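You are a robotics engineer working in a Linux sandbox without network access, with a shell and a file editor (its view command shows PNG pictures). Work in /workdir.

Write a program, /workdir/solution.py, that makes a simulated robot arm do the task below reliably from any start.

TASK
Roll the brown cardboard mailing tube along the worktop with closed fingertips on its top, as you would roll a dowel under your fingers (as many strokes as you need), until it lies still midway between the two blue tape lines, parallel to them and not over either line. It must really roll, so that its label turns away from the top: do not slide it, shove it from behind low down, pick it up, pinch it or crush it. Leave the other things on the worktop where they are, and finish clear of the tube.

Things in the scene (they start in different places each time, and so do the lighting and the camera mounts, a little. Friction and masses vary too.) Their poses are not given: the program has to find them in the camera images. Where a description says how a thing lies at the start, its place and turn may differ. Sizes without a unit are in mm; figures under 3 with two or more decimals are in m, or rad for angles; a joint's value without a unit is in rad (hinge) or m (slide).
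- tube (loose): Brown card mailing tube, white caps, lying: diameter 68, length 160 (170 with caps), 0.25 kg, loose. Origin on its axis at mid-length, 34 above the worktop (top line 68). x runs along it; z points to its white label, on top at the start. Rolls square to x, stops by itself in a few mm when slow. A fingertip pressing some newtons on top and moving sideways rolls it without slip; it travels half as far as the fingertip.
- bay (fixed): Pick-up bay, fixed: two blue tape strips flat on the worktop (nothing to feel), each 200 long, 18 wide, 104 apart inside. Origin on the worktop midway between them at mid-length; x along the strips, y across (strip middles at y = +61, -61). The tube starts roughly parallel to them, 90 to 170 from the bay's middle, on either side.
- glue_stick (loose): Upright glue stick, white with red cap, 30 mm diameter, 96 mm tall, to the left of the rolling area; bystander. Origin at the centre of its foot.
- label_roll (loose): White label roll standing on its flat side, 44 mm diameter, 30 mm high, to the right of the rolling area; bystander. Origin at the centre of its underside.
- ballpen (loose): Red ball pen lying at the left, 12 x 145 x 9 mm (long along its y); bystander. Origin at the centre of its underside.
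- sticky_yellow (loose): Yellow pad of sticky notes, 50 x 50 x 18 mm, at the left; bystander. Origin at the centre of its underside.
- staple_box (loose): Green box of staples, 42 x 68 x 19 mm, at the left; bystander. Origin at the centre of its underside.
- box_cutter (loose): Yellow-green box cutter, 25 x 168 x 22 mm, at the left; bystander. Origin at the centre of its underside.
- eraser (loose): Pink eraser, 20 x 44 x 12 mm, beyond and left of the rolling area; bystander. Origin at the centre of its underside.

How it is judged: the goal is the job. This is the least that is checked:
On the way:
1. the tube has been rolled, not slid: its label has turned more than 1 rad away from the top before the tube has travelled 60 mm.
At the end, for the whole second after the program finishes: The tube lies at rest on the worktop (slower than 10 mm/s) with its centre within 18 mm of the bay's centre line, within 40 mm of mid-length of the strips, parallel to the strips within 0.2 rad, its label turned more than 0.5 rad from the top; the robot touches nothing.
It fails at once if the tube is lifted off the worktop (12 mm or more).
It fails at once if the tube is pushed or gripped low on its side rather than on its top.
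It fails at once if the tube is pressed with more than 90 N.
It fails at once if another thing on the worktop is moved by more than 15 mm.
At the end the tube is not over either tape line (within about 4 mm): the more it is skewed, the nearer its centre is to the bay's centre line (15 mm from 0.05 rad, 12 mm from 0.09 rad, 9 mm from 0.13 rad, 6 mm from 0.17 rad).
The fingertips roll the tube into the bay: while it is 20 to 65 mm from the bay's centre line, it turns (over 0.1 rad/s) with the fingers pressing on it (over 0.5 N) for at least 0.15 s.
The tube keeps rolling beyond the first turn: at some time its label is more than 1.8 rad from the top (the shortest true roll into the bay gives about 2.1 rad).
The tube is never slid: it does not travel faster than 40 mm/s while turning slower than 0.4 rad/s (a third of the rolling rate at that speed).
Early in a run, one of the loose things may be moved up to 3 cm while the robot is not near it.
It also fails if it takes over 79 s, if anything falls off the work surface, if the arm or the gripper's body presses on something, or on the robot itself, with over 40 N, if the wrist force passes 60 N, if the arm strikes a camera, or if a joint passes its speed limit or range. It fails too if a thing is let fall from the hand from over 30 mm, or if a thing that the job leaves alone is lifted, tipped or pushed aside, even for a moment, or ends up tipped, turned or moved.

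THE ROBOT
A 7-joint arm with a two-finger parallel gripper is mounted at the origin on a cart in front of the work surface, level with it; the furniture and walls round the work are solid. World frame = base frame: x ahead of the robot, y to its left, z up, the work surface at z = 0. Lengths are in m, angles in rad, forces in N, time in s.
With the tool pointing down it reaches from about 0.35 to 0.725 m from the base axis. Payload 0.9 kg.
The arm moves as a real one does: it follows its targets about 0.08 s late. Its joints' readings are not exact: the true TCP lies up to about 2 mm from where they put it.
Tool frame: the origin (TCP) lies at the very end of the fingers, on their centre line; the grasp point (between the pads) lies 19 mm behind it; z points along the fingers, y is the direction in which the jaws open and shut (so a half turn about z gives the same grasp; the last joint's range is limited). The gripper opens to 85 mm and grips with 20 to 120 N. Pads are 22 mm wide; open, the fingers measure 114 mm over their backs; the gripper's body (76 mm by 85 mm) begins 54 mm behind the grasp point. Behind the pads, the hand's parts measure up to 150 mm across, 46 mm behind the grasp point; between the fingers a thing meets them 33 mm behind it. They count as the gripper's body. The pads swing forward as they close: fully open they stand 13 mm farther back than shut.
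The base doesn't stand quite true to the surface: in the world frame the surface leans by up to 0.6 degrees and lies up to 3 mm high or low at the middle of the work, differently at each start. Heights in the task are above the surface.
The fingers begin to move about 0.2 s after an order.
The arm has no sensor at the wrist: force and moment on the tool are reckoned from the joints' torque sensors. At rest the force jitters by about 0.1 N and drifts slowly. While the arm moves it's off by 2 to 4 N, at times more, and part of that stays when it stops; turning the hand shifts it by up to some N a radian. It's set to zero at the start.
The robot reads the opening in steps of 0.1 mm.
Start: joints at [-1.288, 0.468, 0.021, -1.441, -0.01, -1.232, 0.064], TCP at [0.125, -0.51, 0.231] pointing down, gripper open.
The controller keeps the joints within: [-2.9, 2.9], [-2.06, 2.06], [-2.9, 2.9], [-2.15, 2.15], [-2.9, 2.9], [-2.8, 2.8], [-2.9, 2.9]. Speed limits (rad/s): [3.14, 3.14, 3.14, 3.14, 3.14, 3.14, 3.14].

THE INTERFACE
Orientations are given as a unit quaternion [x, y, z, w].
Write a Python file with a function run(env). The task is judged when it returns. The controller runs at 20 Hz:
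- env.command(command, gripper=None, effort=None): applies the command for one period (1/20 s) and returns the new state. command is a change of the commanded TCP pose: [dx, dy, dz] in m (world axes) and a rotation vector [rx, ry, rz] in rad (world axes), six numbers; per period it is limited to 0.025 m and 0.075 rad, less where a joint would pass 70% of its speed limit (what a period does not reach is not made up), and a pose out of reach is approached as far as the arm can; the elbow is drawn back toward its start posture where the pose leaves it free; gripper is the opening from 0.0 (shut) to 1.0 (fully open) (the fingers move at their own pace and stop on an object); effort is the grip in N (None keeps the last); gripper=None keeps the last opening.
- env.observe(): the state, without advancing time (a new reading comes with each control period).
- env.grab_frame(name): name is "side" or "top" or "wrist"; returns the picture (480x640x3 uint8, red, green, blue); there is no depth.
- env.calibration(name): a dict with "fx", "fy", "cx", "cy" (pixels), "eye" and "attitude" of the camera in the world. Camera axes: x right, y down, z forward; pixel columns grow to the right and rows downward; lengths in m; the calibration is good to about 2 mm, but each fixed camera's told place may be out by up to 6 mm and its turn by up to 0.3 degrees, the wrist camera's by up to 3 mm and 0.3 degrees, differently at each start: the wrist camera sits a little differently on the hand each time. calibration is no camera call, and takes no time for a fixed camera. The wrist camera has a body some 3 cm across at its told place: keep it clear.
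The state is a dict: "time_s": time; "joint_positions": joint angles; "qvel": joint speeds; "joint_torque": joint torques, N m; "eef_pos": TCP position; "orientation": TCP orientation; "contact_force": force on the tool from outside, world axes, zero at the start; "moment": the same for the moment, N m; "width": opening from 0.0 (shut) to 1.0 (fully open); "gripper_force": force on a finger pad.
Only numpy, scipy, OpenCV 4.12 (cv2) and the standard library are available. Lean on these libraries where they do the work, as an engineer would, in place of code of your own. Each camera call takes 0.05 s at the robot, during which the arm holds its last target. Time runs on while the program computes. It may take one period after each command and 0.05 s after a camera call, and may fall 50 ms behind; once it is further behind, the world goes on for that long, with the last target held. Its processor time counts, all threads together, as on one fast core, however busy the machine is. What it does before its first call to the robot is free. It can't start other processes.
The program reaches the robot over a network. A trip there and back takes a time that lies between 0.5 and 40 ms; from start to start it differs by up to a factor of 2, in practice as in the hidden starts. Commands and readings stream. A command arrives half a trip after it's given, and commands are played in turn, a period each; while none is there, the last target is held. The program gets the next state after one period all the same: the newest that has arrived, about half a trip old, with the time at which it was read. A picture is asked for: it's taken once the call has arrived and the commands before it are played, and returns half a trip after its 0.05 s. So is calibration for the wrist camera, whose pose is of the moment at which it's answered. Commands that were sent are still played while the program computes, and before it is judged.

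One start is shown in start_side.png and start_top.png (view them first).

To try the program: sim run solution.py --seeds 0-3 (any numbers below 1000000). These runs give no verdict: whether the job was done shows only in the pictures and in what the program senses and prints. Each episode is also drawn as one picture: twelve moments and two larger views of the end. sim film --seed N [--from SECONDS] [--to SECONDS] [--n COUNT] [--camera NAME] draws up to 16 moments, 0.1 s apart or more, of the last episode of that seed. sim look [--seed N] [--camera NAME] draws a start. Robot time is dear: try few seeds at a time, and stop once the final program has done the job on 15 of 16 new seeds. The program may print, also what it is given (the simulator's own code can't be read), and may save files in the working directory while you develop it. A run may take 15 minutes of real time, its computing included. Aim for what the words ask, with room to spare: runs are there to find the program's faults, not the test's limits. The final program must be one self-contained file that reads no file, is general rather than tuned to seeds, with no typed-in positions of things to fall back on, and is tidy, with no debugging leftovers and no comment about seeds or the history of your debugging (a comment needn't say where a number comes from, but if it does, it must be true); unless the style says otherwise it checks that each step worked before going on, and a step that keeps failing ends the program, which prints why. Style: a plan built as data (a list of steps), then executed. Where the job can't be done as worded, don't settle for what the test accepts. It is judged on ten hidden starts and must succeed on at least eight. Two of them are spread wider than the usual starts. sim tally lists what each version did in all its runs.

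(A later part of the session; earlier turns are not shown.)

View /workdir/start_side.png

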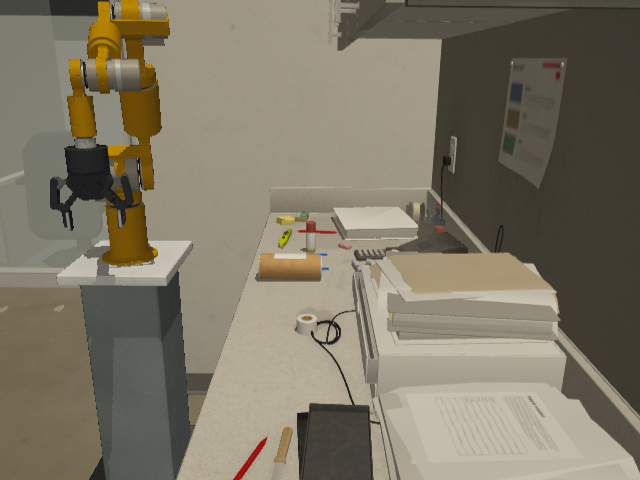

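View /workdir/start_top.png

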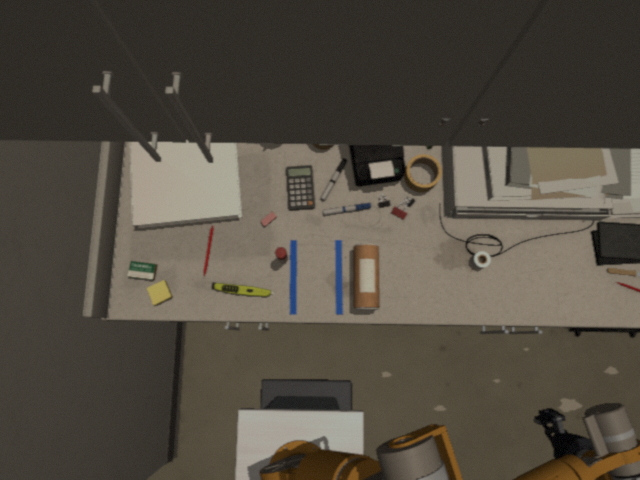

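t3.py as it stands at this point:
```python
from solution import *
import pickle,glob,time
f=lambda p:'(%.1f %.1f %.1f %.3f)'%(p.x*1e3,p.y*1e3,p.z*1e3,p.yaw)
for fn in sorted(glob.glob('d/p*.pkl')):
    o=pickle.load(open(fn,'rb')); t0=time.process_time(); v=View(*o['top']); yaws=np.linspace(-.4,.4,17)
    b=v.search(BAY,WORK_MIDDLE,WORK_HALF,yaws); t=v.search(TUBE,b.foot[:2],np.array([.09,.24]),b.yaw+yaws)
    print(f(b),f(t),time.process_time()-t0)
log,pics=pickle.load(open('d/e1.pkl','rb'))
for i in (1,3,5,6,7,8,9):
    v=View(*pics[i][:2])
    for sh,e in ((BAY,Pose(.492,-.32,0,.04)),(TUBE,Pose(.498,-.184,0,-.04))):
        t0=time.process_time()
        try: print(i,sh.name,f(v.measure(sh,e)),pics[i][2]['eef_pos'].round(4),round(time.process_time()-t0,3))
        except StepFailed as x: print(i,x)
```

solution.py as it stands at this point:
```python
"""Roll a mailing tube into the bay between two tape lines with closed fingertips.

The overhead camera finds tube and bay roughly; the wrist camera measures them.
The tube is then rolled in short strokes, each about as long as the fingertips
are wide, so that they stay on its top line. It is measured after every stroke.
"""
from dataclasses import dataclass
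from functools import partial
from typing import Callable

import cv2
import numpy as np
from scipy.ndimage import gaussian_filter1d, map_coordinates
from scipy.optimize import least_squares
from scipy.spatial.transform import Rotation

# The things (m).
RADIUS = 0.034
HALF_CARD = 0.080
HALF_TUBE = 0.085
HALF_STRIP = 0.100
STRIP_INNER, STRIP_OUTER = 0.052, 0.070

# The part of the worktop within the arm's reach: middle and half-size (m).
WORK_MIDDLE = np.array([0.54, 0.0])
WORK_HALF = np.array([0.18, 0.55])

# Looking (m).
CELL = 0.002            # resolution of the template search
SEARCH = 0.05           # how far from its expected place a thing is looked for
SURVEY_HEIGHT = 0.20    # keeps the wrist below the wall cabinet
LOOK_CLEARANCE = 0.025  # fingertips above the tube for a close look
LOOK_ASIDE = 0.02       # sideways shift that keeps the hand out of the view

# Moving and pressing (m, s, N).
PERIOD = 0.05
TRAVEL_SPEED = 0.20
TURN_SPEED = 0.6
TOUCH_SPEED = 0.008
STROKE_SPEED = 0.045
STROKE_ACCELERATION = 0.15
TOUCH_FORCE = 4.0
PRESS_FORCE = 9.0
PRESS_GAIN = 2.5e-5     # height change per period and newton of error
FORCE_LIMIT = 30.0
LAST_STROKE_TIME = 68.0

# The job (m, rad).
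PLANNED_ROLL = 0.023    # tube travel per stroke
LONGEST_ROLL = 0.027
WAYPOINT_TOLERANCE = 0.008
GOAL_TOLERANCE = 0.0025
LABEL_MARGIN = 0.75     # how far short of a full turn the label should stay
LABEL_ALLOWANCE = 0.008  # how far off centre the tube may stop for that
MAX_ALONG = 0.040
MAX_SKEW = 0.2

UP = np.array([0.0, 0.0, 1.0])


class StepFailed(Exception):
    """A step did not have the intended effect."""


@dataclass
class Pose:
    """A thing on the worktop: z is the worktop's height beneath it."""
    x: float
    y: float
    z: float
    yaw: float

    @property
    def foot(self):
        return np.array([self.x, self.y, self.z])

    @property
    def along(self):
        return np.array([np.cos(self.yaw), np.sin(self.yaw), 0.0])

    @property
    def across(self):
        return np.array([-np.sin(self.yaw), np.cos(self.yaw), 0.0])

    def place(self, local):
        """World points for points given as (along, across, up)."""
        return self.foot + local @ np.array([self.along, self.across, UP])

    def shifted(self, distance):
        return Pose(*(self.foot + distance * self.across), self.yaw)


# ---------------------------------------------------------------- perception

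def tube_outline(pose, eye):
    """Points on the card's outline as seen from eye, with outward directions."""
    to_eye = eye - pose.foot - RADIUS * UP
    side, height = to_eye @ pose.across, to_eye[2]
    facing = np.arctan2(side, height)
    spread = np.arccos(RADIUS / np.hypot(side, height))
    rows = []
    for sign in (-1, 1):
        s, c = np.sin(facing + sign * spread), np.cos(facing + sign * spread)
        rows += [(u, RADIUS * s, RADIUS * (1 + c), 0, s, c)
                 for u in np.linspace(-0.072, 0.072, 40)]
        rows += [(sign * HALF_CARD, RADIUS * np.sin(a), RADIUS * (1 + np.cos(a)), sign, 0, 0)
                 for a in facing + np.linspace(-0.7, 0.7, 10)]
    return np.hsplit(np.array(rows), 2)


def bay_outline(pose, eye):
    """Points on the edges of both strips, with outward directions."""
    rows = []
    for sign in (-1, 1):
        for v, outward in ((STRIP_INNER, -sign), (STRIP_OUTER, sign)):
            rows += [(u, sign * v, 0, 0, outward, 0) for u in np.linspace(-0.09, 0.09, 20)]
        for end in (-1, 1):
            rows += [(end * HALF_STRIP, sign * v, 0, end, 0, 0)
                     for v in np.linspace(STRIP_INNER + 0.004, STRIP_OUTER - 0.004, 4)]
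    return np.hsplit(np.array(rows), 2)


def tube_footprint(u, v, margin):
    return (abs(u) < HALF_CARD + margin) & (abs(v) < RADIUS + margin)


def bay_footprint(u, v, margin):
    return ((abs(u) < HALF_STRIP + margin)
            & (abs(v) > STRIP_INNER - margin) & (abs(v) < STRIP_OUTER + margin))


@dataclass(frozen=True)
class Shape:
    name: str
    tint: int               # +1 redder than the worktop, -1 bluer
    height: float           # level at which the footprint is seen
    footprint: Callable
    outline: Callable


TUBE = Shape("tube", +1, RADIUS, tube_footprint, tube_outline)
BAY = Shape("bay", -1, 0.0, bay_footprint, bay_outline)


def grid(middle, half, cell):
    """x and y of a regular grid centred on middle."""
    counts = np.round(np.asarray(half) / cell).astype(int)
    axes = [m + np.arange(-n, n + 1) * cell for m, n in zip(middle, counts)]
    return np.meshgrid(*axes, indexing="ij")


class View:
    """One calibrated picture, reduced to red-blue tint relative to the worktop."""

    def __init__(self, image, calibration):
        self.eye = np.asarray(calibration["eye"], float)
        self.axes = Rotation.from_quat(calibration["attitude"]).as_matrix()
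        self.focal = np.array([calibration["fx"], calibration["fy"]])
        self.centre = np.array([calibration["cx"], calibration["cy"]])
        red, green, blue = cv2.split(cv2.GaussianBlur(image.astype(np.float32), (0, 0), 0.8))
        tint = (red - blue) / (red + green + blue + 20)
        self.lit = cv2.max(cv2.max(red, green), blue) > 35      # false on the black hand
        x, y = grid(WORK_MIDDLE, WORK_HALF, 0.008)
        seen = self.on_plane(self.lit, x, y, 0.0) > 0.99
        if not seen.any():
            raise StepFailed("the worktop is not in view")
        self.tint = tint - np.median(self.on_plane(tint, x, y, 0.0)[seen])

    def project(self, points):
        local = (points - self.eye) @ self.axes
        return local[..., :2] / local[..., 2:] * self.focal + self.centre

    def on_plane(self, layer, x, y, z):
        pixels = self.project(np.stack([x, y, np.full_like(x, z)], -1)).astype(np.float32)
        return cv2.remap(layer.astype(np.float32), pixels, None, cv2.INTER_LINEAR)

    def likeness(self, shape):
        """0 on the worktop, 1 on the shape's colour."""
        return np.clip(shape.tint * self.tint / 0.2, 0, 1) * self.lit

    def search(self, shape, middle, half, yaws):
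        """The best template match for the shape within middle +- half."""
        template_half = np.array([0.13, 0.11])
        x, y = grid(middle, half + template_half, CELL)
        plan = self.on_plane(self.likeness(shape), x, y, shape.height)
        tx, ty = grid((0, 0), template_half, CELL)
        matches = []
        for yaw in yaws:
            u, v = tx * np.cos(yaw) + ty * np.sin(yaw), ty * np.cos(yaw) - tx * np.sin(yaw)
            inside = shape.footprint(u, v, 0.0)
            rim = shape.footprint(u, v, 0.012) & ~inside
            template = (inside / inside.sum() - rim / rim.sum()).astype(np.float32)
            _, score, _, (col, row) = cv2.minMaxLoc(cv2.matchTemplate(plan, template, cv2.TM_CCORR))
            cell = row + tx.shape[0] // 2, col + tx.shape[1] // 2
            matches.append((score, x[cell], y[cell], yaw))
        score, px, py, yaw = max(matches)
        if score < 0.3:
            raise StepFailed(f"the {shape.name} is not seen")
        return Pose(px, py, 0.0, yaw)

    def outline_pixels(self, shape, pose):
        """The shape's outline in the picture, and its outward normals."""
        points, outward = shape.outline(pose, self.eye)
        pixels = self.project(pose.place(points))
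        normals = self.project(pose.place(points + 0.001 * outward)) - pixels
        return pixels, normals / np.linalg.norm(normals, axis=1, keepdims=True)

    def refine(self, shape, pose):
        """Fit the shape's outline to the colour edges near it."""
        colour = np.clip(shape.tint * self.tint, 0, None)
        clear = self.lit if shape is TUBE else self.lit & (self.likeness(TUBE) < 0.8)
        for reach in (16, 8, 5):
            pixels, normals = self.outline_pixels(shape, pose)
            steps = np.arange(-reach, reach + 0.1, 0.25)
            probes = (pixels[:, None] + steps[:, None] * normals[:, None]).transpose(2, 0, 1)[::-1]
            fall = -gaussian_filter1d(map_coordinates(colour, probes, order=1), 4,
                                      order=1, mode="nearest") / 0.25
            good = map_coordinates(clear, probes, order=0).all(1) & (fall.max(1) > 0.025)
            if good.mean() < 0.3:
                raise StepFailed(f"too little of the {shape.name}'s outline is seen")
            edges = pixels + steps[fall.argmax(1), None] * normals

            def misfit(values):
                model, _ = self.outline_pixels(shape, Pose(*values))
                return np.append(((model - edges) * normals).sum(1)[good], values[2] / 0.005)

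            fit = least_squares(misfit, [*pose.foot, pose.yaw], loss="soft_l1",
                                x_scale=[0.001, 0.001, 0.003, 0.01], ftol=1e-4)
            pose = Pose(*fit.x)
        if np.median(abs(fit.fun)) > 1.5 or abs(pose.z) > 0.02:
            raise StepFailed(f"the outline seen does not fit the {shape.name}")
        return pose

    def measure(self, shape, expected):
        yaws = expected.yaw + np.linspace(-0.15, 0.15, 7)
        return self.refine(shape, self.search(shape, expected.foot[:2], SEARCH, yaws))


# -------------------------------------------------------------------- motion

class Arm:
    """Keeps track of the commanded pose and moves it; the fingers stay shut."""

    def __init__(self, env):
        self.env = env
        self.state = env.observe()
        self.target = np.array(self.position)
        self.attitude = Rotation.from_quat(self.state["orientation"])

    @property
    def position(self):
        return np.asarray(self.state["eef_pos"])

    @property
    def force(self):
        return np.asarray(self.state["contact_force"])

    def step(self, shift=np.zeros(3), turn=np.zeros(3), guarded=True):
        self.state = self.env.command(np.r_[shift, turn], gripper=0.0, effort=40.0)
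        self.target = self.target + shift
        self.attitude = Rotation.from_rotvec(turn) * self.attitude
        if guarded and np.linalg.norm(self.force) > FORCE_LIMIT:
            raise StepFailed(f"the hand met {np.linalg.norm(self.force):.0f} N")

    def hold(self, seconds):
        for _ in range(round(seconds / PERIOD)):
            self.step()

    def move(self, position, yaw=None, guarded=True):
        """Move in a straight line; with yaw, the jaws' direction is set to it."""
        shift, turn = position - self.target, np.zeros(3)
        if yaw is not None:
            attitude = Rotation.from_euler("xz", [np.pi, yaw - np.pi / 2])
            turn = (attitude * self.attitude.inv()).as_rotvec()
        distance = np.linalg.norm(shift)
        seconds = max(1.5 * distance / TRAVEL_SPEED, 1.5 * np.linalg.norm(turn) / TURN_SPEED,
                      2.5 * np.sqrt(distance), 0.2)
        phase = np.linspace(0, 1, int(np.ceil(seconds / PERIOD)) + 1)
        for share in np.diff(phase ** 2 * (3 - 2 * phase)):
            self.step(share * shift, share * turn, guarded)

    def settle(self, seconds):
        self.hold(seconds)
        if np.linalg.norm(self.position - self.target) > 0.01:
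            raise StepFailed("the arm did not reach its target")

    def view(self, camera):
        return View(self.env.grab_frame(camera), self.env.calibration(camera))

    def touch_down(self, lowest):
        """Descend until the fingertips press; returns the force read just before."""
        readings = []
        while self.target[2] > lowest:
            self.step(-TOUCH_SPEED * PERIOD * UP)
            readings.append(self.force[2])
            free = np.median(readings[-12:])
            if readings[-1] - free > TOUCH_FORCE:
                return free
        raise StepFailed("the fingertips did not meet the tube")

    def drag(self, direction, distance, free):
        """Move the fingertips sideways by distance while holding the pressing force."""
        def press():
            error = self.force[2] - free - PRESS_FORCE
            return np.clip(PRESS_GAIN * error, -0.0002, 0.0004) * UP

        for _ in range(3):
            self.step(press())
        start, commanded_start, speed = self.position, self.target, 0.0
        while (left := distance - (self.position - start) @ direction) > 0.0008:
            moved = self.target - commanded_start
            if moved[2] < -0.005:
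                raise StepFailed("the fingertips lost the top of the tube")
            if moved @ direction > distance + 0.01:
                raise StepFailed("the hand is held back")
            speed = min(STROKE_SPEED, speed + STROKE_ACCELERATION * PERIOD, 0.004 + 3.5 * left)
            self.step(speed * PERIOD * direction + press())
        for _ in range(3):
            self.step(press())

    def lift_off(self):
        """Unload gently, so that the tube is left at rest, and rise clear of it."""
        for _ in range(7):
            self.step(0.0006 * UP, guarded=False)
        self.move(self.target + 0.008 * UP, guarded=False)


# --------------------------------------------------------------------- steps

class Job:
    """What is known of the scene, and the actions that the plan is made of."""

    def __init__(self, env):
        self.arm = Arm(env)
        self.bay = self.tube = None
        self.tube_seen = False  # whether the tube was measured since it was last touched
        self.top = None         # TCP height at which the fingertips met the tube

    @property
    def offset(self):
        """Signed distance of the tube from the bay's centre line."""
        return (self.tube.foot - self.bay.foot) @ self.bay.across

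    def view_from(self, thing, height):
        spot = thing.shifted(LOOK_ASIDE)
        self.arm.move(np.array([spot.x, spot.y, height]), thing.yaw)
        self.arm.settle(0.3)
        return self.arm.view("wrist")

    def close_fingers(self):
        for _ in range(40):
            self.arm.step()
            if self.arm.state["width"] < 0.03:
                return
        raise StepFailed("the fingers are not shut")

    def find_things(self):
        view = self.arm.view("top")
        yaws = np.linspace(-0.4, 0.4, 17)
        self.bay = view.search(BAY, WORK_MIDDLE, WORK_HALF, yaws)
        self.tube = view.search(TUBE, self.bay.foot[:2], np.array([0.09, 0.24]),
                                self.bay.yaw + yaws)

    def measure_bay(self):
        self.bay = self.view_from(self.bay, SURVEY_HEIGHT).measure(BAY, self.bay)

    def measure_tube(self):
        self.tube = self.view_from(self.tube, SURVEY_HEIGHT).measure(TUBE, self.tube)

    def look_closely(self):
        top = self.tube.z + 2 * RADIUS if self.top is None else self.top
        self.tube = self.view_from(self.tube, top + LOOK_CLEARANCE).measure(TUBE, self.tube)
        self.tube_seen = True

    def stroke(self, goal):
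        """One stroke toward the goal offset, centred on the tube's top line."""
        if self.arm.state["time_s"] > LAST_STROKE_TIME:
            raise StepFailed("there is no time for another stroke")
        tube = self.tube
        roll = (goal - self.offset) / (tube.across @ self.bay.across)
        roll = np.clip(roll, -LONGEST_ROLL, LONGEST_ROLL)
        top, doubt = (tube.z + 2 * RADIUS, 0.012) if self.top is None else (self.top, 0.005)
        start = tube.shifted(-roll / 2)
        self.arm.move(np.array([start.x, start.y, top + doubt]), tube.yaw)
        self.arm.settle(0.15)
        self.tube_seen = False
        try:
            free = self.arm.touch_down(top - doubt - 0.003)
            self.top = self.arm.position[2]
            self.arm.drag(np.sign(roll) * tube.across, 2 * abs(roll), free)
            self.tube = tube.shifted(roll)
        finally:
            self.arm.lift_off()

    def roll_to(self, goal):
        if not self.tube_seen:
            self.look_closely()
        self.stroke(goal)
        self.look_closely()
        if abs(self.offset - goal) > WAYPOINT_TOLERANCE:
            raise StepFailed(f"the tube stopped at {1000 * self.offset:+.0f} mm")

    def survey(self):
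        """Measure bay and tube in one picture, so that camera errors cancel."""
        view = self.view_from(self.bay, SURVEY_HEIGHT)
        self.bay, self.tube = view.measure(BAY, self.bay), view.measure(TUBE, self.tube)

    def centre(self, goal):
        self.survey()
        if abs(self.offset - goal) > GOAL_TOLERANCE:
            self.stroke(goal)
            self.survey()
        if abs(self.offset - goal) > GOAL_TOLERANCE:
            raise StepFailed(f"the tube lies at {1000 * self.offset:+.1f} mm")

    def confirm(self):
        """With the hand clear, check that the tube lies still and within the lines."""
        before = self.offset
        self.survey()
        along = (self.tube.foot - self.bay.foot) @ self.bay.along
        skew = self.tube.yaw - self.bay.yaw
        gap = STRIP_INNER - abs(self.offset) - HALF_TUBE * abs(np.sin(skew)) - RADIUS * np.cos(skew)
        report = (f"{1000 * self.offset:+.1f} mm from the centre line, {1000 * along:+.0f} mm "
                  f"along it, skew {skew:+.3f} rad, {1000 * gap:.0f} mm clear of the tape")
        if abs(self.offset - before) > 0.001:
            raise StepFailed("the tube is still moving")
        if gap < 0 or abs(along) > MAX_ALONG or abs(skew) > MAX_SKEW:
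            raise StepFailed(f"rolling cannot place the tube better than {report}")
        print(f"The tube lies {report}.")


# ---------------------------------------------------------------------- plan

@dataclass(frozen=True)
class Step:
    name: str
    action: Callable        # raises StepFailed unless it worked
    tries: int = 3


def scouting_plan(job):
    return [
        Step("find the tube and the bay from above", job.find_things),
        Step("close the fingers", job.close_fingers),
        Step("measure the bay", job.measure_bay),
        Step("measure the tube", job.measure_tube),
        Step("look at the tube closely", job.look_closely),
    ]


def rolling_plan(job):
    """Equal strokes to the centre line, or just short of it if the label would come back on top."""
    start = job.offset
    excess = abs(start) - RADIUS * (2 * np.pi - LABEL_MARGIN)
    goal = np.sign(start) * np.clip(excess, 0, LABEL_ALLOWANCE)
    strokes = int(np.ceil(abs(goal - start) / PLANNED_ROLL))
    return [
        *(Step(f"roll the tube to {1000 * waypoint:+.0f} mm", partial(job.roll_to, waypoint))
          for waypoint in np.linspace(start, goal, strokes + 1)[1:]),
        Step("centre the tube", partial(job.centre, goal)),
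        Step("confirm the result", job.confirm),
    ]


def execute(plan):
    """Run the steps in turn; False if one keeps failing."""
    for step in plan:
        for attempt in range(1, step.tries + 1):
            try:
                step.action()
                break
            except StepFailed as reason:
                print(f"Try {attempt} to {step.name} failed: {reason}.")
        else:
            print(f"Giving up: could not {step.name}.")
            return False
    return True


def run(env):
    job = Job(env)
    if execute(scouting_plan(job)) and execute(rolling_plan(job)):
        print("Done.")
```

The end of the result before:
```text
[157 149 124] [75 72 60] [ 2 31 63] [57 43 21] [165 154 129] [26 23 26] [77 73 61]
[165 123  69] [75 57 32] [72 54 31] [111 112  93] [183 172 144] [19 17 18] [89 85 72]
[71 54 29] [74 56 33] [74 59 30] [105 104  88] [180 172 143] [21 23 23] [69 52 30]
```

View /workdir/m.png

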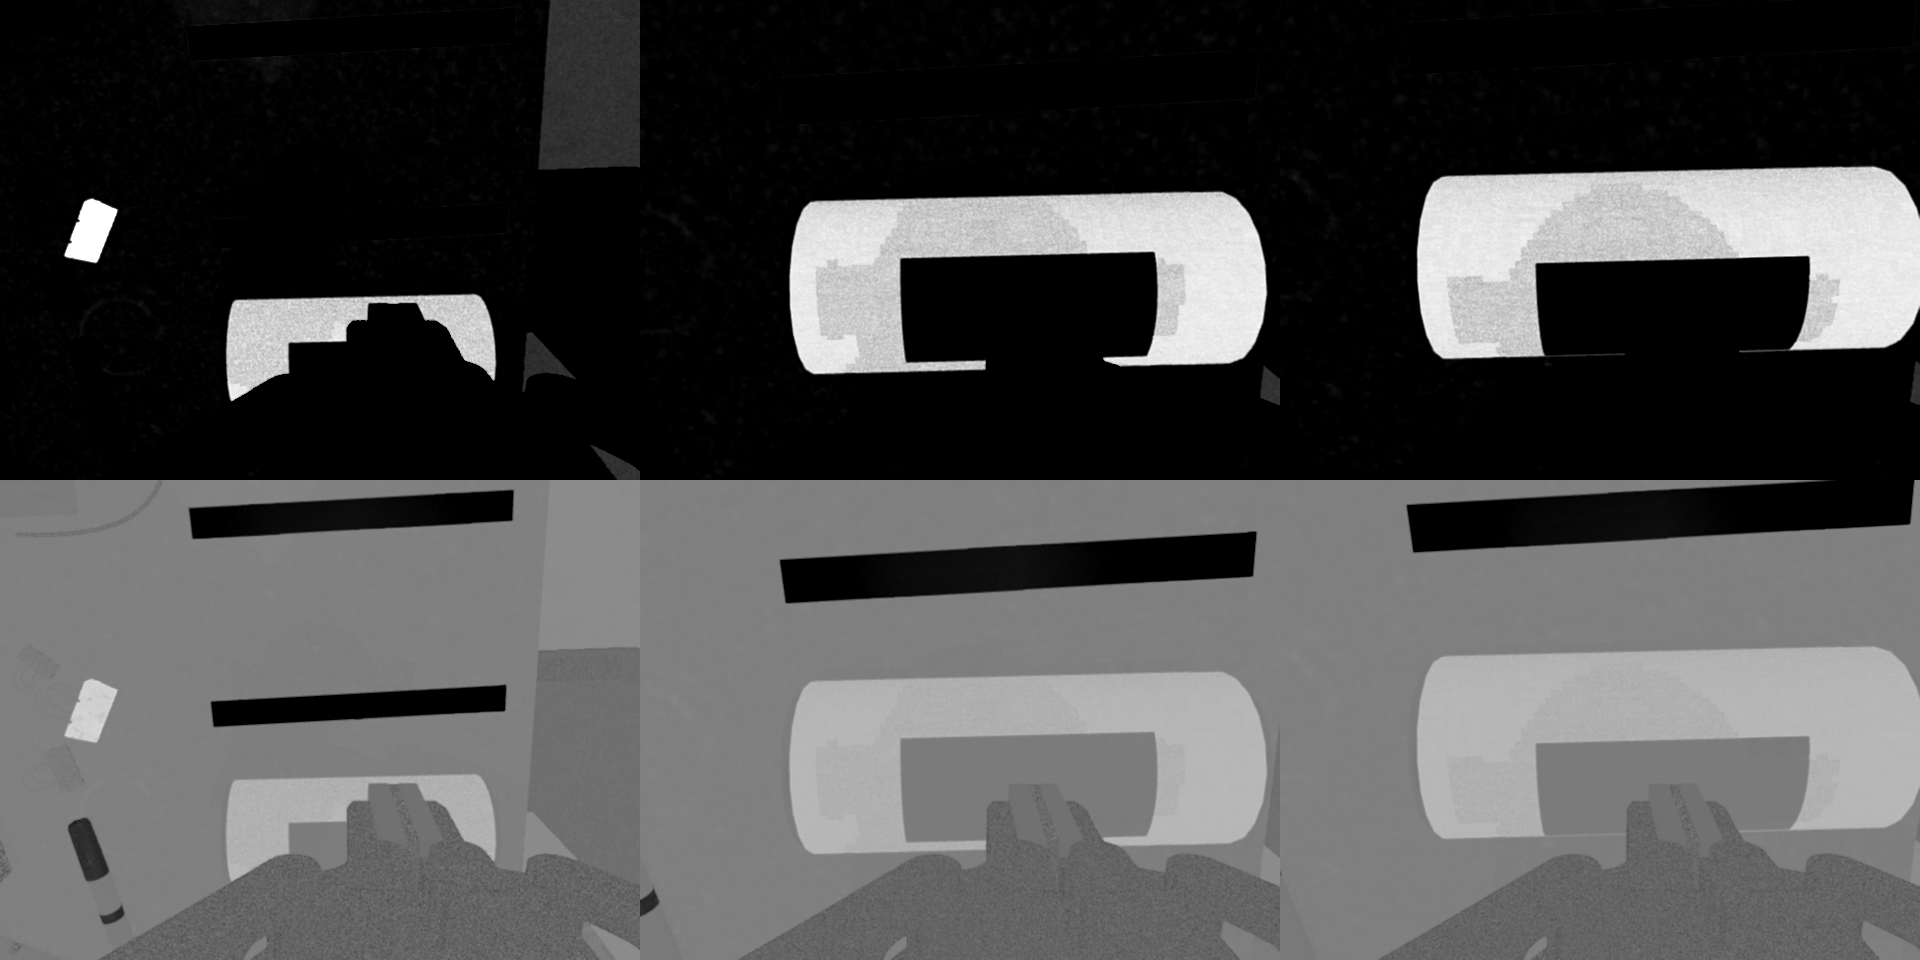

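```bash
cd /workdir; python3 - <<'E'
s=open('/workdir/solution.py').read()
def rep(a,b):
    global s
    assert s.count(a)==1,a
    s=s.replace(a,b)
rep('''    """Points on the card's outline as seen from eye, with outward directions."""''','''    """Points on the card's outline as seen from eye, with outward directions.

    The middle of the sides is left out, as the label may lie there.
    """''')
rep('''(u, RADIUS * s, RADIUS * (1 + c), 0, s, c)
                 for u in np.linspace(-0.072, 0.072, 40)]''','''(end * u, RADIUS * s, RADIUS * (1 + c), 0, s, c)
                 for end in (-1, 1) for u in np.linspace(0.050, 0.074, 15)]''')
rep('Shape("tube", +1, RADIUS,','Shape("tube", +1, 1.5 * RADIUS,')
rep('(16, 8, 5)','(32, 12, 5)')
rep('''        for reach in''','''        clear = cv2.erode(clear.astype(np.uint8), np.ones((9, 9)), borderValue=0)
        for reach in''')
rep('''            good = map_coordinates(clear, probes, order=0).all(1) & (fall.max(1) > 0.025)
''','''            edges = pixels + steps[fall.argmax(1), None] * normals
            good = (map_coordinates(clear, edges.T[::-1], order=0) > 0) & (fall.max(1) > 0.02)
''')
rep('''seen")
            edges = pixels + steps[fall.argmax(1), None] * normals
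''','''seen")
''')
rep("self.tint / 0.2","self.tint / 0.15")
open('/workdir/solution.py','w').write(s)
E
python3 t3.py
cat > mkdbg.py <<'E'
s=open('solution.py').read()
s+='''

import pickle
_f=lambda p:'(%.1f %.1f %.1f %.3f)'%(p.x*1e3,p.y*1e3,p.z*1e3,p.yaw)
_log=[];_pics=[];_tag=['']
def _wrap(cls,name,before=None,after=None):
    fn=getattr(cls,name)
    def w(self,*a,**k):
        if before: before(self,*a)
        r=fn(self,*a,**k)
        if after: after(self,r,*a)
        return r
    setattr(cls,name,w)
_wrap(Arm,'step',after=lambda s,r,*a:_log.append((_tag[0],s.state['time_s'],s.target.copy(),s.position.copy(),s.force.copy())))
for _n in ('move','touch_down','drag','lift_off','settle'):
    _wrap(Arm,_n,before=lambda s,*a,n=_n:_tag.__setitem__(0,n))
_wrap(View,'__init__',before=lambda s,i,c:_pics.append((cv2.imencode('.png',i)[1],c)))
def _m(s,r,sh,e):
    d=r.foot-e.foot
    print('  t%.1f %s %s vs expected: across %.1f along %.1f'%(_log[-1][1],sh.name,_f(r),d@r.across*1e3,d@r.along*1e3))
_wrap(View,'measure',after=_m)
def _d(s,r,d,dist,free):
    F=[]
    for l in _log[::-1]:
        if l[0]!='drag': break
        F.append(l[4][2]-free)
    print('  stroke %.1f mm free %.1f F %.1f..%.1f z %.1f'%(dist*1e3,free,min(F),max(F),s.position[2]*1e3))
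_wrap(Arm,'drag',after=_d)
_run=run
def run(env):
    try: _run(env)
    finally: pickle.dump((_log,_pics),open('/workdir/d/r_%d.pkl'%int(_pics[0][1]['eye'][0]*1e6),'wb')); print(int(_pics[0][1]['eye'][0]*1e6))
'''
open('dbg.py','w').write(s)
E
python3 mkdbg.py
```

```text
(564.0 -114.0 0.0 -0.100) (560.0 -212.0 0.0 -0.100) 0.08024477399999996
(514.0 -108.0 0.0 -0.100) (508.0 -218.0 0.0 -0.150) 0.06727635499999995
(492.0 -320.0 0.0 0.000) (496.0 -182.0 0.0 -0.050) 0.06720501800000012
(550.0 -100.0 0.0 0.100) (544.0 36.0 0.0 0.100) 0.06824142599999994
(496.0 -288.0 0.0 -0.050) (510.0 -148.0 0.0 -0.100) 0.06626169500000012
(486.0 -188.0 0.0 -0.100) (478.0 -324.0 0.0 -0.100) 0.06715059499999998
1 bay (492.2 -316.3 -1.7 0.015) [ 0.4953 -0.272   0.2007] 0.031
1 tube (495.7 -179.8 -3.8 -0.014) [ 0.4953 -0.272   0.2007] 0.032
3 bay (491.9 -316.5 -1.7 0.013) [ 0.4978 -0.1847  0.0856] 0.028
3 tube (495.5 -180.5 -3.0 -0.016) [ 0.4978 -0.1847  0.0856] 0.027
5 bay (492.3 -316.5 -2.5 0.014) [ 0.4981 -0.1855  0.0646] 0.026
5 tube (495.1 -181.3 -1.9 -0.017) [ 0.4981 -0.1855  0.0646] 0.03
6 bay (492.3 -316.4 -2.4 0.016) [ 0.4977 -0.2038  0.0639] 0.026
6 tube (495.0 -190.3 -2.3 -0.016) [ 0.4977 -0.2038  0.0639] 0.039
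7 bay (491.8 -316.5 -1.3 0.013) [ 0.4986 -0.1668  0.0642] 0.03
7 tube (495.6 -172.0 -2.5 -0.016) [ 0.4986 -0.1668  0.0642] 0.031
8 bay (492.1 -316.5 -1.7 0.013) [ 0.4982 -0.1646  0.0772] 0.028
8 tube (495.9 -171.2 -2.8 -0.016) [ 0.4982 -0.1646  0.0772] 0.034
9 bay (492.0 -316.7 -2.1 0.013) [ 0.4995 -0.1637  0.1788] 0.029
9 tube (495.8 -171.4 -3.7 -0.018) [ 0.4995 -0.1637  0.1788] 0.031
```

```bash
cd /workdir; sim run dbg.py --seeds 0-1
```

```text
seed 0: ran (33.4 s, 0.26 s of it while the program computed)
  peaks (forces smoothed over 0.04 s; joint_speed as a share of its limit): {'wrist_N': 25.19, 'joint_speed': 0.17}
  printed:
      t5.8 bay (559.1 -114.2 4.3 -0.096) vs expected: across -0.7 along -4.8
      t7.0 tube (554.3 -210.7 1.1 -0.073) vs expected: across 0.8 along -5.8
      t8.2 tube (553.7 -210.8 2.0 -0.073) vs expected: across -0.1 along -0.6
      stroke 38.7 mm free 1.2 F 6.2..19.7 z 69.5
      t13.2 tube (555.3 -191.3 2.2 -0.073) vs expected: across 0.2 along 0.1
      stroke 38.2 mm free 0.7 F 8.2..24.1 z 69.6
      t17.5 tube (556.8 -171.4 2.3 -0.073) vs expected: across 0.9 along 0.1
      stroke 36.9 mm free -0.1 F 7.3..24.5 z 69.9
      t21.7 tube (558.3 -152.0 2.4 -0.072) vs expected: across 0.9 along 0.0
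      stroke 36.8 mm free -0.4 F 7.5..23.7 z 69.9
      t25.9 tube (559.8 -132.8 2.5 -0.074) vs expected: across 0.9 along 0.1
      stroke 36.9 mm free -0.7 F 5.6..25.1 z 70.1
      t30.0 tube (561.2 -113.8 2.6 -0.073) vs expected: across 0.6 along 0.1
      t31.3 bay (559.3 -113.9 4.1 -0.096) vs expected: across 0.3 along 0.2
      t31.3 tube (561.8 -114.1 1.6 -0.074) vs expected: across -0.3 along 0.6
      t31.9 bay (559.3 -113.7 4.0 -0.096) vs expected: across 0.3 along -0.0
      t31.9 tube (561.8 -113.8 1.5 -0.074) vs expected: across 0.3 along -0.0
    The tube lies +0.1 mm from the centre line, +2 mm along it, skew +0.022 rad, 16 mm clear of the tape.
    Done.
    322624
seed 1: ran (39.51 s, 0.38 s of it while the program computed)
  peaks (forces smoothed over 0.04 s; joint_speed as a share of its limit): {'wrist_N': 22.45, 'joint_speed': 0.15}
  printed:
      t5.8 bay (556.8 -106.0 1.9 0.089) vs expected: across -6.6 along 6.3
      t7.2 tube (548.8 30.1 -0.5 0.079) vs expected: across -6.2 along 4.3
      t8.5 tube (548.0 29.9 0.2 0.079) vs expected: across -0.2 along -0.8
      stroke 45.4 mm free 1.5 F 4.4..21.3 z 68.1
      t13.8 tube (549.9 6.9 0.1 0.078) vs expected: across -0.4 along 0.0
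      stroke 44.6 mm free 0.1 F 7.6..17.9 z 68.1
      t18.4 tube (551.3 -15.5 0.1 0.078) vs expected: across -0.1 along -0.4
      stroke 45.1 mm free 1.0 F 6.5..14.6 z 68.1
      t22.8 tube (551.6 -38.3 0.3 0.077) vs expected: across -0.2 along -1.5
      stroke 45.0 mm free 0.8 F 5.9..14.9 z 68.1
      t27.2 tube (552.1 -60.5 0.3 0.075) vs expected: across 0.3 along -1.2
      stroke 46.1 mm free 1.2 F 6.1..14.7 z 68.1
      t31.6 tube (552.3 -83.2 0.2 0.073) vs expected: across 0.4 along -1.4
      stroke 46.3 mm free 1.7 F 7.9..13.7 z 68.0
      t36.2 tube (552.7 -105.4 0.1 0.072) vs expected: across 0.9 along -1.3
      t37.4 bay (556.9 -106.2 2.1 0.089) vs expected: across -0.2 along 0.1
      t37.4 tube (553.0 -105.2 -0.9 0.072) vs expected: across 0.2 along 0.3
      t38.0 bay (556.8 -106.1 2.0 0.089) vs expected: across 0.1 along -0.2
      t38.0 tube (552.9 -105.2 -0.9 0.073) vs expected: across 0.1 along -0.1
    The tube lies +1.3 mm from the centre line, -4 mm along it, skew -0.016 rad, 15 mm clear of the tape.
    Done.
    333230
seed 0 drawn, picture: /workdir/pics/film_9_0.png
seed 1 drawn, picture: /workdir/pics/film_9_1.png
2 run
```

View /workdir/pics/film_9_1.png

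```bash
cd /workdir; python3 - <<'E'
import pickle,numpy as np
np.set_printoptions(precision=2,suppress=True,linewidth=200)
for k,a,b in (('322624',13.2,17.5),('333230',18.4,22.8)):
  log,pics=pickle.load(open('/workdir/d/r_%s.pkl'%k,'rb'))
  for l in log:
    if a<l[1]<b: print(l[0][:5],round(l[1],2),l[2]*1e3,(l[3]-l[2])*1e3,l[4])
E
```

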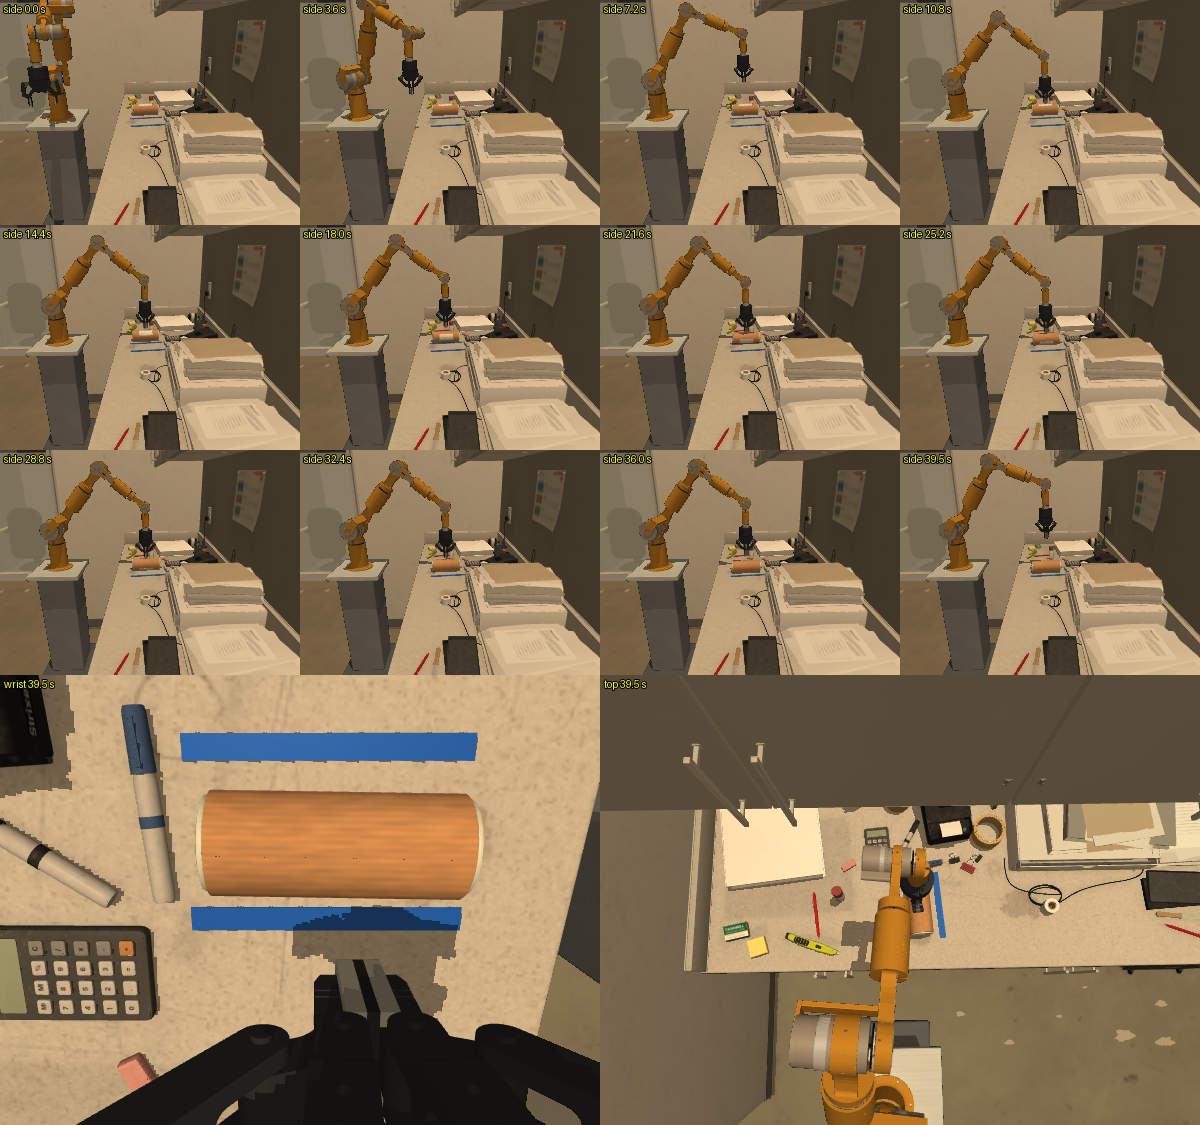

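```text
settl 13.23 [ 556.61 -171.57   95.04] [ 0.21 -0.08  1.1 ] [ 1.88 -1.47 -0.99]
move 13.37 [ 556.55 -172.39   94.48] [0.27 0.71 1.69] [ 1.65 -1.63 -0.92]
move 13.42 [ 556.4  -174.62   92.96] [0.43 2.91 3.22] [ 1.6  -1.6  -0.95]
move 13.47 [ 556.17 -177.89   90.72] [0.63 5.87 5.41] [ 1.33 -1.02 -0.54]
move 13.52 [ 555.9  -181.87   88.  ] [0.76 8.05 7.25] [0.83 0.63 0.57]
move 13.57 [ 555.59 -186.19   85.04] [1.17 8.96 7.99] [0.83 0.18 0.2 ]
move 13.62 [ 555.29 -190.52   82.08] [1.12 8.9  7.76] [ 1.43 -0.55 -0.48]
move 13.67 [ 555.02 -194.49   79.36] [0.77 8.09 6.91] [ 1.22 -0.02 -0.61]
move 13.72 [ 554.79 -197.77   77.12] [0.31 6.62 5.61] [ 1.85 -0.19 -1.48]
move 13.77 [ 554.63 -199.99   75.6 ] [-0.14  4.57  4.05] [ 2.37  0.27 -2.15]
move 13.82 [ 554.58 -200.81   75.04] [-0.61  1.78  2.22] [ 1.41  0.09 -0.74]
settl 13.87 [ 554.58 -200.81   75.04] [-0.96 -0.56  0.73] [0.32 1.15 0.26]
settl 13.92 [ 554.58 -200.81   75.04] [-1.02 -1.43  0.21] [0.09 1.57 0.27]
settl 13.97 [ 554.58 -200.81   75.04] [-0.72 -1.21  0.2 ] [-0.44  2.22  0.82]
touch 14.02 [ 554.58 -200.81   74.64] [-0.5  -0.95  0.59] [-0.02  2.25  0.44]
touch 14.07 [ 554.58 -200.81   74.24] [-0.31 -0.92  0.98] [-0.37  2.24  0.44]
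touch 14.12 [ 554.58 -200.81   73.84] [-0.08 -1.    1.38] [-0.38  2.06  0.51]
touch 14.17 [ 554.58 -200.81   73.44] [ 0.18 -1.13  1.8 ] [-0.44  2.13  0.68]
touch 14.22 [ 554.58 -200.81   73.04] [ 0.38 -1.18  2.02] [-0.64  1.92  0.57]
touch 14.27 [ 554.58 -200.81   72.64] [ 0.55 -1.25  2.1 ] [-0.92  1.94  0.69]
touch 14.32 [ 554.58 -200.81   72.24] [ 0.66 -1.29  2.1 ] [-0.85  1.78  0.76]
touch 14.37 [ 554.58 -200.81   71.84] [ 0.78 -1.33  2.06] [-0.69  1.67  0.57]
touch 14.42 [ 554.58 -200.81   71.44] [ 0.92 -1.36  2.07] [-0.46  1.2   0.82]
touch 14.47 [ 554.58 -200.81   71.04] [ 1.06 -1.41  2.11] [-0.44  0.82  0.73]
touch 14.52 [ 554.58 -200.81   70.64] [ 1.21 -1.43  2.15] [-0.42  0.74  0.99]
touch 14.57 [ 554.58 -200.81   70.24] [ 1.09 -1.4   2.05] [-0.84  0.35  0.69]
touch 14.62 [ 554.58 -200.81   69.84] [ 0.82 -1.3   1.87] [-0.38  0.01  0.28]
touch 14.67 [ 554.58 -200.81   69.44] [ 0.6  -1.11  1.73] [0.07 0.54 0.03]
touch 14.72 [ 554.58 -200.81   69.04] [ 0.48 -0.83  1.57] [-0.3   0.57 -0.27]
touch 14.77 [ 554.58 -200.81   68.64] [ 0.46 -0.65  1.55] [-0.28  0.41  2.8 ]
touch 14.82 [ 554.58 -200.81   68.24] [ 0.53 -0.62  1.89] [-1.17  0.25  4.57]
touch 14.87 [ 554.58 -200.81   67.84] [ 0.54 -0.61  2.21] [-1.98  0.16  6.92]
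drag 14.92 [ 554.58 -200.81   67.77] [ 0.57 -0.69  2.22] [-2.41  0.07  8.92]
drag 14.97 [ 554.58 -200.81   67.75] [ 0.6  -0.69  2.24] [-2.83  0.21  9.37]
drag 15.02 [ 554.58 -200.81   67.74] [ 0.59 -0.69  2.23] [-3.    0.26  9.58]
drag 15.07 [ 554.6  -200.43   67.73] [ 0.58 -1.05  2.23] [-3.05  0.2   9.7 ]
drag 15.12 [ 554.66 -199.69   67.73] [ 0.51 -1.75  2.22] [-3.41 -0.13 10.46]
drag 15.17 [ 554.74 -198.56   67.75] [ 0.48 -2.5   2.17] [-4.39 -0.71 12.45]
drag 15.22 [ 554.85 -197.07   67.82] [ 0.45 -3.28  2.04] [-4.74 -1.1  16.12]
drag 15.27 [ 554.99 -195.2    67.98] [ 0.43 -4.11  1.81] [-6.36 -1.36 20.95]
drag 15.32 [ 555.15 -192.95   68.26] [ 0.4  -4.95  1.49] [-7.3  -1.81 24.83]
drag 15.37 [ 555.32 -190.71   68.64] [ 0.32 -5.42  1.18] [-6.08 -1.93 21.25]
drag 15.42 [ 555.48 -188.47   68.92] [ 0.34 -5.39  0.97] [-6.57 -1.58 19.81]
drag 15.47 [ 555.65 -186.22   69.17] [ 0.34 -5.2   0.77] [-6.35 -1.21 17.94]
drag 15.52 [ 555.81 -183.98   69.38] [ 0.36 -4.99  0.6 ] [-6.21 -2.09 17.29]
drag 15.57 [ 555.98 -181.73   69.57] [ 0.36 -4.9   0.42] [-4.47 -2.47 15.78]
drag 15.62 [ 556.15 -179.49   69.72] [ 0.37 -4.89  0.29] [-2.69 -1.93 15.62]
drag 15.67 [ 556.31 -177.25   69.87] [ 0.35 -4.88  0.16] [-1.92 -1.2  13.42]
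drag 15.72 [ 556.48 -175.     69.96] [ 0.36 -4.88  0.08] [-0.99 -0.11 13.87]
drag 15.77 [ 556.64 -172.76   70.06] [ 0.37 -4.88 -0.02] [-1.54 -0.4  12.73]
drag 15.82 [ 556.81 -170.52   70.14] [ 0.41 -4.78 -0.08] [-2.32 -0.24 11.98]
drag 15.87 [ 556.97 -168.27   70.19] [ 0.39 -4.68 -0.18] [-3.1   0.19 12.23]
drag 15.92 [ 557.11 -166.4    70.25] [ 0.45 -4.16 -0.27] [-2.88  1.26 11.3 ]
drag 15.97 [ 557.22 -164.95   70.29] [ 0.53 -3.28 -0.37] [-2.12  1.61 10.81]
drag 16.02 [ 557.29 -163.91   70.32] [ 0.61 -2.3  -0.49] [-2.38  1.54 10.54]
drag 16.07 [ 557.34 -163.23   70.34] [ 0.68 -1.35 -0.6 ] [-2.09  1.44 10.07]
drag 16.12 [ 557.37 -162.82   70.35] [ 0.75 -0.61 -0.66] [-2.34  1.63  9.9 ]
drag 16.17 [ 557.37 -162.82   70.35] [ 0.8   0.12 -0.72] [-2.1   1.54  9.4 ]
drag 16.22 [ 557.37 -162.82   70.34] [ 0.81  0.43 -0.74] [-2.06  1.37  9.75]
drag 16.27 [ 557.37 -162.82   70.34] [ 0.82  0.47 -0.74] [-2.02  1.31  9.96]
lift_ 16.32 [ 557.37 -162.82   70.94] [ 0.82  0.46 -1.33] [-2.13  1.43  9.91]
lift_ 16.37 [ 557.37 -162.82   71.54] [ 0.81  0.48 -1.9 ] [-2.16  1.12  8.17]
lift_ 16.42 [ 557.37 -162.82   72.14] [ 0.83  0.48 -2.34] [-2.05  0.94  4.79]
lift_ 16.47 [ 557.37 -162.82   72.74] [ 0.84  0.59 -2.85] [-1.2   0.79  2.74]
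lift_ 16.52 [ 557.37 -162.82   73.34] [ 0.83  0.67 -3.33] [-0.66  0.54  0.24]
lift_ 16.57 [ 557.37 -162.82   73.94] [ 0.78  0.94 -3.57] [ 0.91  0.96 -1.72]
lift_ 16.62 [ 557.37 -162.82   74.54] [ 0.44  0.95 -3.47] [ 0.46  0.93 -1.78]
move 16.67 [ 557.37 -162.82   75.37] [ 0.01  0.76 -3.33] [ 0.25  1.56 -2.25]
move 16.72 [ 557.37 -162.82   77.36] [-0.37  0.58 -4.23] [-0.06  1.69 -2.95]
move 16.77 [ 557.37 -162.82   79.73] [-0.98  0.56 -5.28] [ 0.31  1.4  -3.33]
move 16.82 [ 557.37 -162.82   81.71] [-1.72  0.7  -5.41] [ 0.47  0.86 -3.89]
move 16.87 [ 557.37 -162.82   82.54] [-1.77  0.67 -3.78] [ 0.97  0.67 -2.04]
move 16.92 [ 557.42 -162.24   83.23] [-1.2  -0.05 -2.14] [ 1.73 -0.42 -1.99]
move 16.97 [ 557.53 -160.74   85.02] [-0.76 -1.72 -2.32] [ 0.75 -1.2  -2.63]
move 17.02 [ 557.68 -158.68   87.46] [-0.87 -3.49 -3.51] [ 0.87 -1.57 -2.27]
move 17.07 [ 557.84 -156.44   90.13] [-1.16 -4.5  -4.48] [ 1.1  -0.65 -1.34]
move 17.12 [ 557.99 -154.38   92.57] [-1.16 -4.53 -4.55] [ 0.97 -0.73 -1.03]
move 17.17 [ 558.1  -152.88   94.36] [-0.84 -3.71 -3.57] [ 0.24 -0.75 -1.72]
move 17.22 [ 558.15 -152.29   95.05] [-0.35 -2.2  -1.64] [ 0.1  -0.3  -1.57]
settl 17.27 [ 558.15 -152.29   95.05] [ 0.13 -0.74  0.26] [ 0.39 -1.32 -2.26]
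settl 17.32 [ 558.15 -152.29   95.05] [ 0.36 -0.09  1.06] [ 0.36 -1.23 -1.99]
settl 17.37 [ 558.15 -152.29   95.05] [ 0.32 -0.01  1.1 ] [ 0.37 -1.74 -2.56]
settl 17.42 [ 558.15 -152.29   95.05] [0.27 0.   1.11] [ 0.42 -1.85 -2.54]
settl 17.47 [ 558.15 -152.29   95.05] [ 0.27 -0.01  1.11] [ 0.34 -2.13 -2.45]
move 18.5 [550.06   4.21  92.04] [0.14 0.69 1.75] [ 0.   -1.44  0.66]
move 18.55 [550.1    3.2   89.78] [0.1  1.68 4.03] [ 0.02 -1.41  0.62]
move 18.6 [550.15   1.78  86.57] [0.25 3.06 7.21] [-0.55 -1.09  1.22]
move 18.65 [550.21   0.15  82.9 ] [1.67 4.08 9.86] [ 0.52 -0.52  2.15]
move 18.7 [550.27  -1.48  79.23] [ 2.78  4.43 10.81] [0.89 0.61 2.17]
move 18.75 [550.32  -2.9   76.03] [2.56 4.1  9.85] [ 1.62 -0.53  0.64]
move 18.8 [550.36  -3.91  73.76] [1.76 3.26 7.57] [ 2.02  0.41 -0.33]
move 18.85 [550.37  -4.29  72.9 ] [0.98 2.03 4.47] [ 1.41 -0.47  0.64]
settl 18.9 [550.37  -4.29  72.9 ] [0.43 0.93 1.81] [ 0.75 -0.92  0.77]
settl 18.95 [550.37  -4.29  72.9 ] [0.16 0.43 0.64] [ 0.96 -1.42  0.88]
settl 19.0 [550.37  -4.29  72.9 ] [0.21 0.3  0.49] [ 1.11 -1.29  1.59]
touch 19.05 [550.37  -4.29  72.5 ] [0.26 0.14 0.92] [ 1.05 -1.34  1.16]
touch 19.1 [550.37  -4.29  72.1 ] [ 0.38 -0.02  1.33] [ 0.97 -1.37  1.2 ]
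touch 19.15 [550.37  -4.29  71.7 ] [ 0.54 -0.15  1.7 ] [ 0.7  -1.47  1.29]
touch 19.2 [550.37  -4.29  71.3 ] [ 0.5  -0.24  1.85] [ 0.79 -1.38  1.62]
touch 19.25 [550.37  -4.29  70.9 ] [ 0.4  -0.31  1.82] [ 0.94 -1.42  1.65]
touch 19.3 [550.37  -4.29  70.5 ] [ 0.29 -0.35  1.69] [ 1.34 -1.33  0.9 ]
touch 19.35 [550.37  -4.29  70.1 ] [ 0.19 -0.4   1.57] [ 1.86 -1.08  1.05]
touch 19.4 [550.37  -4.29  69.7 ] [ 0.16 -0.44  1.5 ] [ 2.15 -1.48  0.78]
touch 19.45 [550.37  -4.29  69.3 ] [ 0.14 -0.51  1.44] [ 1.7  -1.8   0.87]
touch 19.5 [550.37  -4.29  68.9 ] [ 0.11 -0.54  1.39] [ 1.55 -1.83  1.21]
touch 19.55 [550.37  -4.29  68.5 ] [ 0.08 -0.57  1.37] [ 1.69 -1.8   0.83]
touch 19.6 [550.37  -4.29  68.1 ] [ 0.08 -0.59  1.35] [ 1.43 -1.74  1.01]
touch 19.65 [550.37  -4.29  67.7 ] [ 0.08 -0.6   1.33] [ 1.07 -1.44  1.1 ]
touch 19.7 [550.37  -4.29  67.3 ] [ 0.06 -0.63  1.33] [ 0.37 -1.78  1.17]
touch 19.75 [550.37  -4.29  66.9 ] [ 0.06 -0.63  1.31] [ 0.36 -1.9   0.73]
touch 19.8 [550.37  -4.29  66.5 ] [ 0.11 -0.74  1.43] [-0.08 -1.68  3.73]
touch 19.85 [550.37  -4.29  66.1 ] [ 0.17 -0.76  1.72] [-0.87 -1.71  5.71]
drag 19.9 [550.37  -4.29  65.99] [ 0.21 -0.85  1.73] [-1.71 -1.55  7.64]
drag 19.95 [550.37  -4.29  65.93] [ 0.24 -0.93  1.72] [-2.09 -1.43  8.78]
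drag 20.0 [550.37  -4.29  65.9 ] [ 0.25 -0.98  1.77] [-2.26 -1.37  8.74]
drag 20.05 [550.4   -4.66  65.87] [ 0.24 -0.61  1.81] [-2.5  -1.5   8.71]
drag 20.1 [550.46  -5.41  65.84] [0.18 0.11 1.84] [-2.54 -1.44  8.54]
drag 20.15 [550.55  -6.53  65.8 ] [0.1  1.25 1.87] [-2.55 -1.32  8.63]
drag 20.2 [550.67  -8.03  65.76] [-0.02  2.39  1.92] [-2.66 -0.83  9.6 ]
drag 20.25 [550.81  -9.89  65.75] [-0.14  3.32  1.92] [-2.56 -0.64 11.21]
drag 20.3 [550.99 -12.14  65.78] [-0.24  4.09  1.92] [-2.    0.   12.78]
drag 20.35 [551.16 -14.38  65.85] [-0.3   4.41  1.91] [-1.44  1.39 15.  ]
drag 20.4 [551.34 -16.62  65.98] [-0.28  4.41  1.94] [-1.55  1.79 15.07]
drag 20.45 [551.52 -18.87  66.1 ] [-0.27  4.28  1.92] [-1.3   0.88 14.41]
drag 20.5 [551.69 -21.11  66.21] [-0.25  4.12  1.92] [-1.62  0.33 13.75]
drag 20.55 [551.87 -23.35  66.3 ] [-0.21  3.95  1.91] [-1.3   0.21 15.66]
drag 20.6 [552.04 -25.6   66.44] [-0.23  3.78  1.81] [-1.69 -0.54 15.68]
drag 20.65 [552.22 -27.84  66.59] [-0.24  3.71  1.69] [-0.98 -1.21 15.05]
drag 20.7 [552.4  -30.08  66.71] [-0.25  3.65  1.59] [-1.57 -0.94 15.  ]
drag 20.75 [552.57 -32.33  66.84] [-0.28  3.57  1.47] [-2.22 -0.79 14.04]
drag 20.8 [552.75 -34.57  66.94] [-0.28  3.46  1.38] [-1.19 -1.08 13.07]
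drag 20.85 [552.92 -36.81  67.01] [-0.27  3.42  1.34] [-1.23 -0.53 10.65]
drag 20.9 [553.1  -39.06  67.03] [-0.29  3.36  1.31] [-0.63 -0.39  9.24]
drag 20.95 [553.27 -41.3   67.01] [-0.31  3.28  1.35] [-0.64  0.97  9.9 ]
drag 21.0 [553.45 -43.54  67.  ] [-0.3   3.2   1.35] [0.45 1.13 9.94]
drag 21.05 [553.6  -45.47  67.  ] [-0.28  2.81  1.33] [-0.02  0.23  9.63]
drag 21.1 [553.72 -47.    66.99] [-0.22  2.12  1.34] [ 0.64 -0.54  9.15]
drag 21.15 [553.81 -48.13  66.97] [-0.18  1.26  1.29] [ 0.93 -0.65  7.79]
drag 21.2 [553.87 -48.92  66.91] [-0.13  0.5   1.3 ] [ 2.41 -0.3   7.52]
drag 21.25 [553.91 -49.44  66.85] [-0.09 -0.14  1.32] [ 1.55 -0.09  7.79]
drag 21.3 [553.91 -49.44  66.8 ] [-0.04 -0.92  1.32] [1.44 0.8  8.37]
drag 21.35 [553.91 -49.44  66.75] [ 0.01 -1.33  1.33] [1.07 0.49 8.84]
drag 21.4 [553.91 -49.44  66.72] [ 0.02 -1.38  1.36] [0.97 0.56 9.2 ]
lift_ 21.45 [553.91 -49.44  67.32] [ 0.03 -1.39  0.75] [0.94 0.55 9.27]
lift_ 21.5 [553.91 -49.44  67.92] [-0.01 -1.4   0.16] [1.32 0.6  8.54]
lift_ 21.55 [553.91 -49.44  68.52] [-0.04 -1.39 -0.36] [2.36 0.86 6.63]
lift_ 21.6 [553.91 -49.44  69.12] [-0.07 -1.37 -0.87] [3.12 0.74 4.91]
lift_ 21.65 [553.91 -49.44  69.72] [-0.16 -1.35 -1.43] [3.53 0.89 3.31]
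lift_ 21.7 [553.91 -49.44  70.32] [-0.56 -1.35 -1.93] [2.62 0.68 1.92]
lift_ 21.75 [553.91 -49.44  70.92] [-1.29 -1.11 -2.47] [2.75 0.92 1.26]
move 21.8 [553.91 -49.44  71.76] [-1.7  -0.71 -3.25] [2.98 1.01 0.6 ]
move 21.85 [553.91 -49.44  73.74] [-2.2  -0.42 -5.03] [ 1.77  1.41 -0.11]
move 21.9 [553.91 -49.44  76.11] [-2.52 -0.32 -6.36] [ 0.71  0.66 -0.26]
move 21.95 [553.91 -49.44  78.09] [-2.27 -0.32 -6.12] [-0.14 -0.12 -1.75]
move 22.0 [553.91 -49.44  78.92] [-1.63 -0.4  -4.06] [-0.07  0.13 -2.16]
move 22.05 [553.84 -48.56  79.31] [-0.8  -1.34 -1.91] [ 0.51  0.31 -1.51]
move 22.1 [553.66 -46.18  80.37] [-0.1  -3.7  -1.38] [ 0.73  0.84 -0.92]
move 22.15 [553.38 -42.66  81.93] [ 0.09 -6.95 -2.01] [ 0.54 -0.09 -1.45]
move 22.2 [553.05 -38.4   83.82] [ 0.31 -9.49 -2.73] [ 0.31 -1.33 -1.8 ]
move 22.25 [552.68 -33.75  85.87] [  0.69 -10.64  -3.09] [ 0.93 -1.32 -0.07]
move 22.3 [552.32 -29.11  87.93] [  1.13 -10.61  -2.98] [ 0.53 -0.56  0.5 ]
move 22.35 [551.98 -24.84  89.82] [ 1.51 -9.64 -2.51] [0.43 0.37 0.4 ]
move 22.4 [551.71 -21.33  91.38] [ 1.71 -7.95 -1.79] [0.04 0.46 0.36]
move 22.45 [551.52 -18.94  92.43] [ 1.8  -5.68 -0.82] [-0.62  0.11 -0.32]
move 22.5 [551.45 -18.06  92.82] [ 1.72 -2.85  0.34] [-0.1   0.5   0.87]
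settl 22.55 [551.45 -18.06  92.82] [ 1.63 -0.53  1.3 ] [-0.09  0.69  0.78]
settl 22.6 [551.45 -18.06  92.82] [1.55 0.35 1.63] [-0.41  1.34  1.27]
settl 22.65 [551.45 -18.06  92.82] [1.26 0.38 1.48] [-0.46  0.81  1.13]
settl 22.7 [551.45 -18.06  92.82] [0.96 0.38 1.31] [-0.1   1.05  0.94]
settl 22.75 [551.45 -18.06  92.82] [0.73 0.38 1.21] [0.24 1.19 0.91]
```

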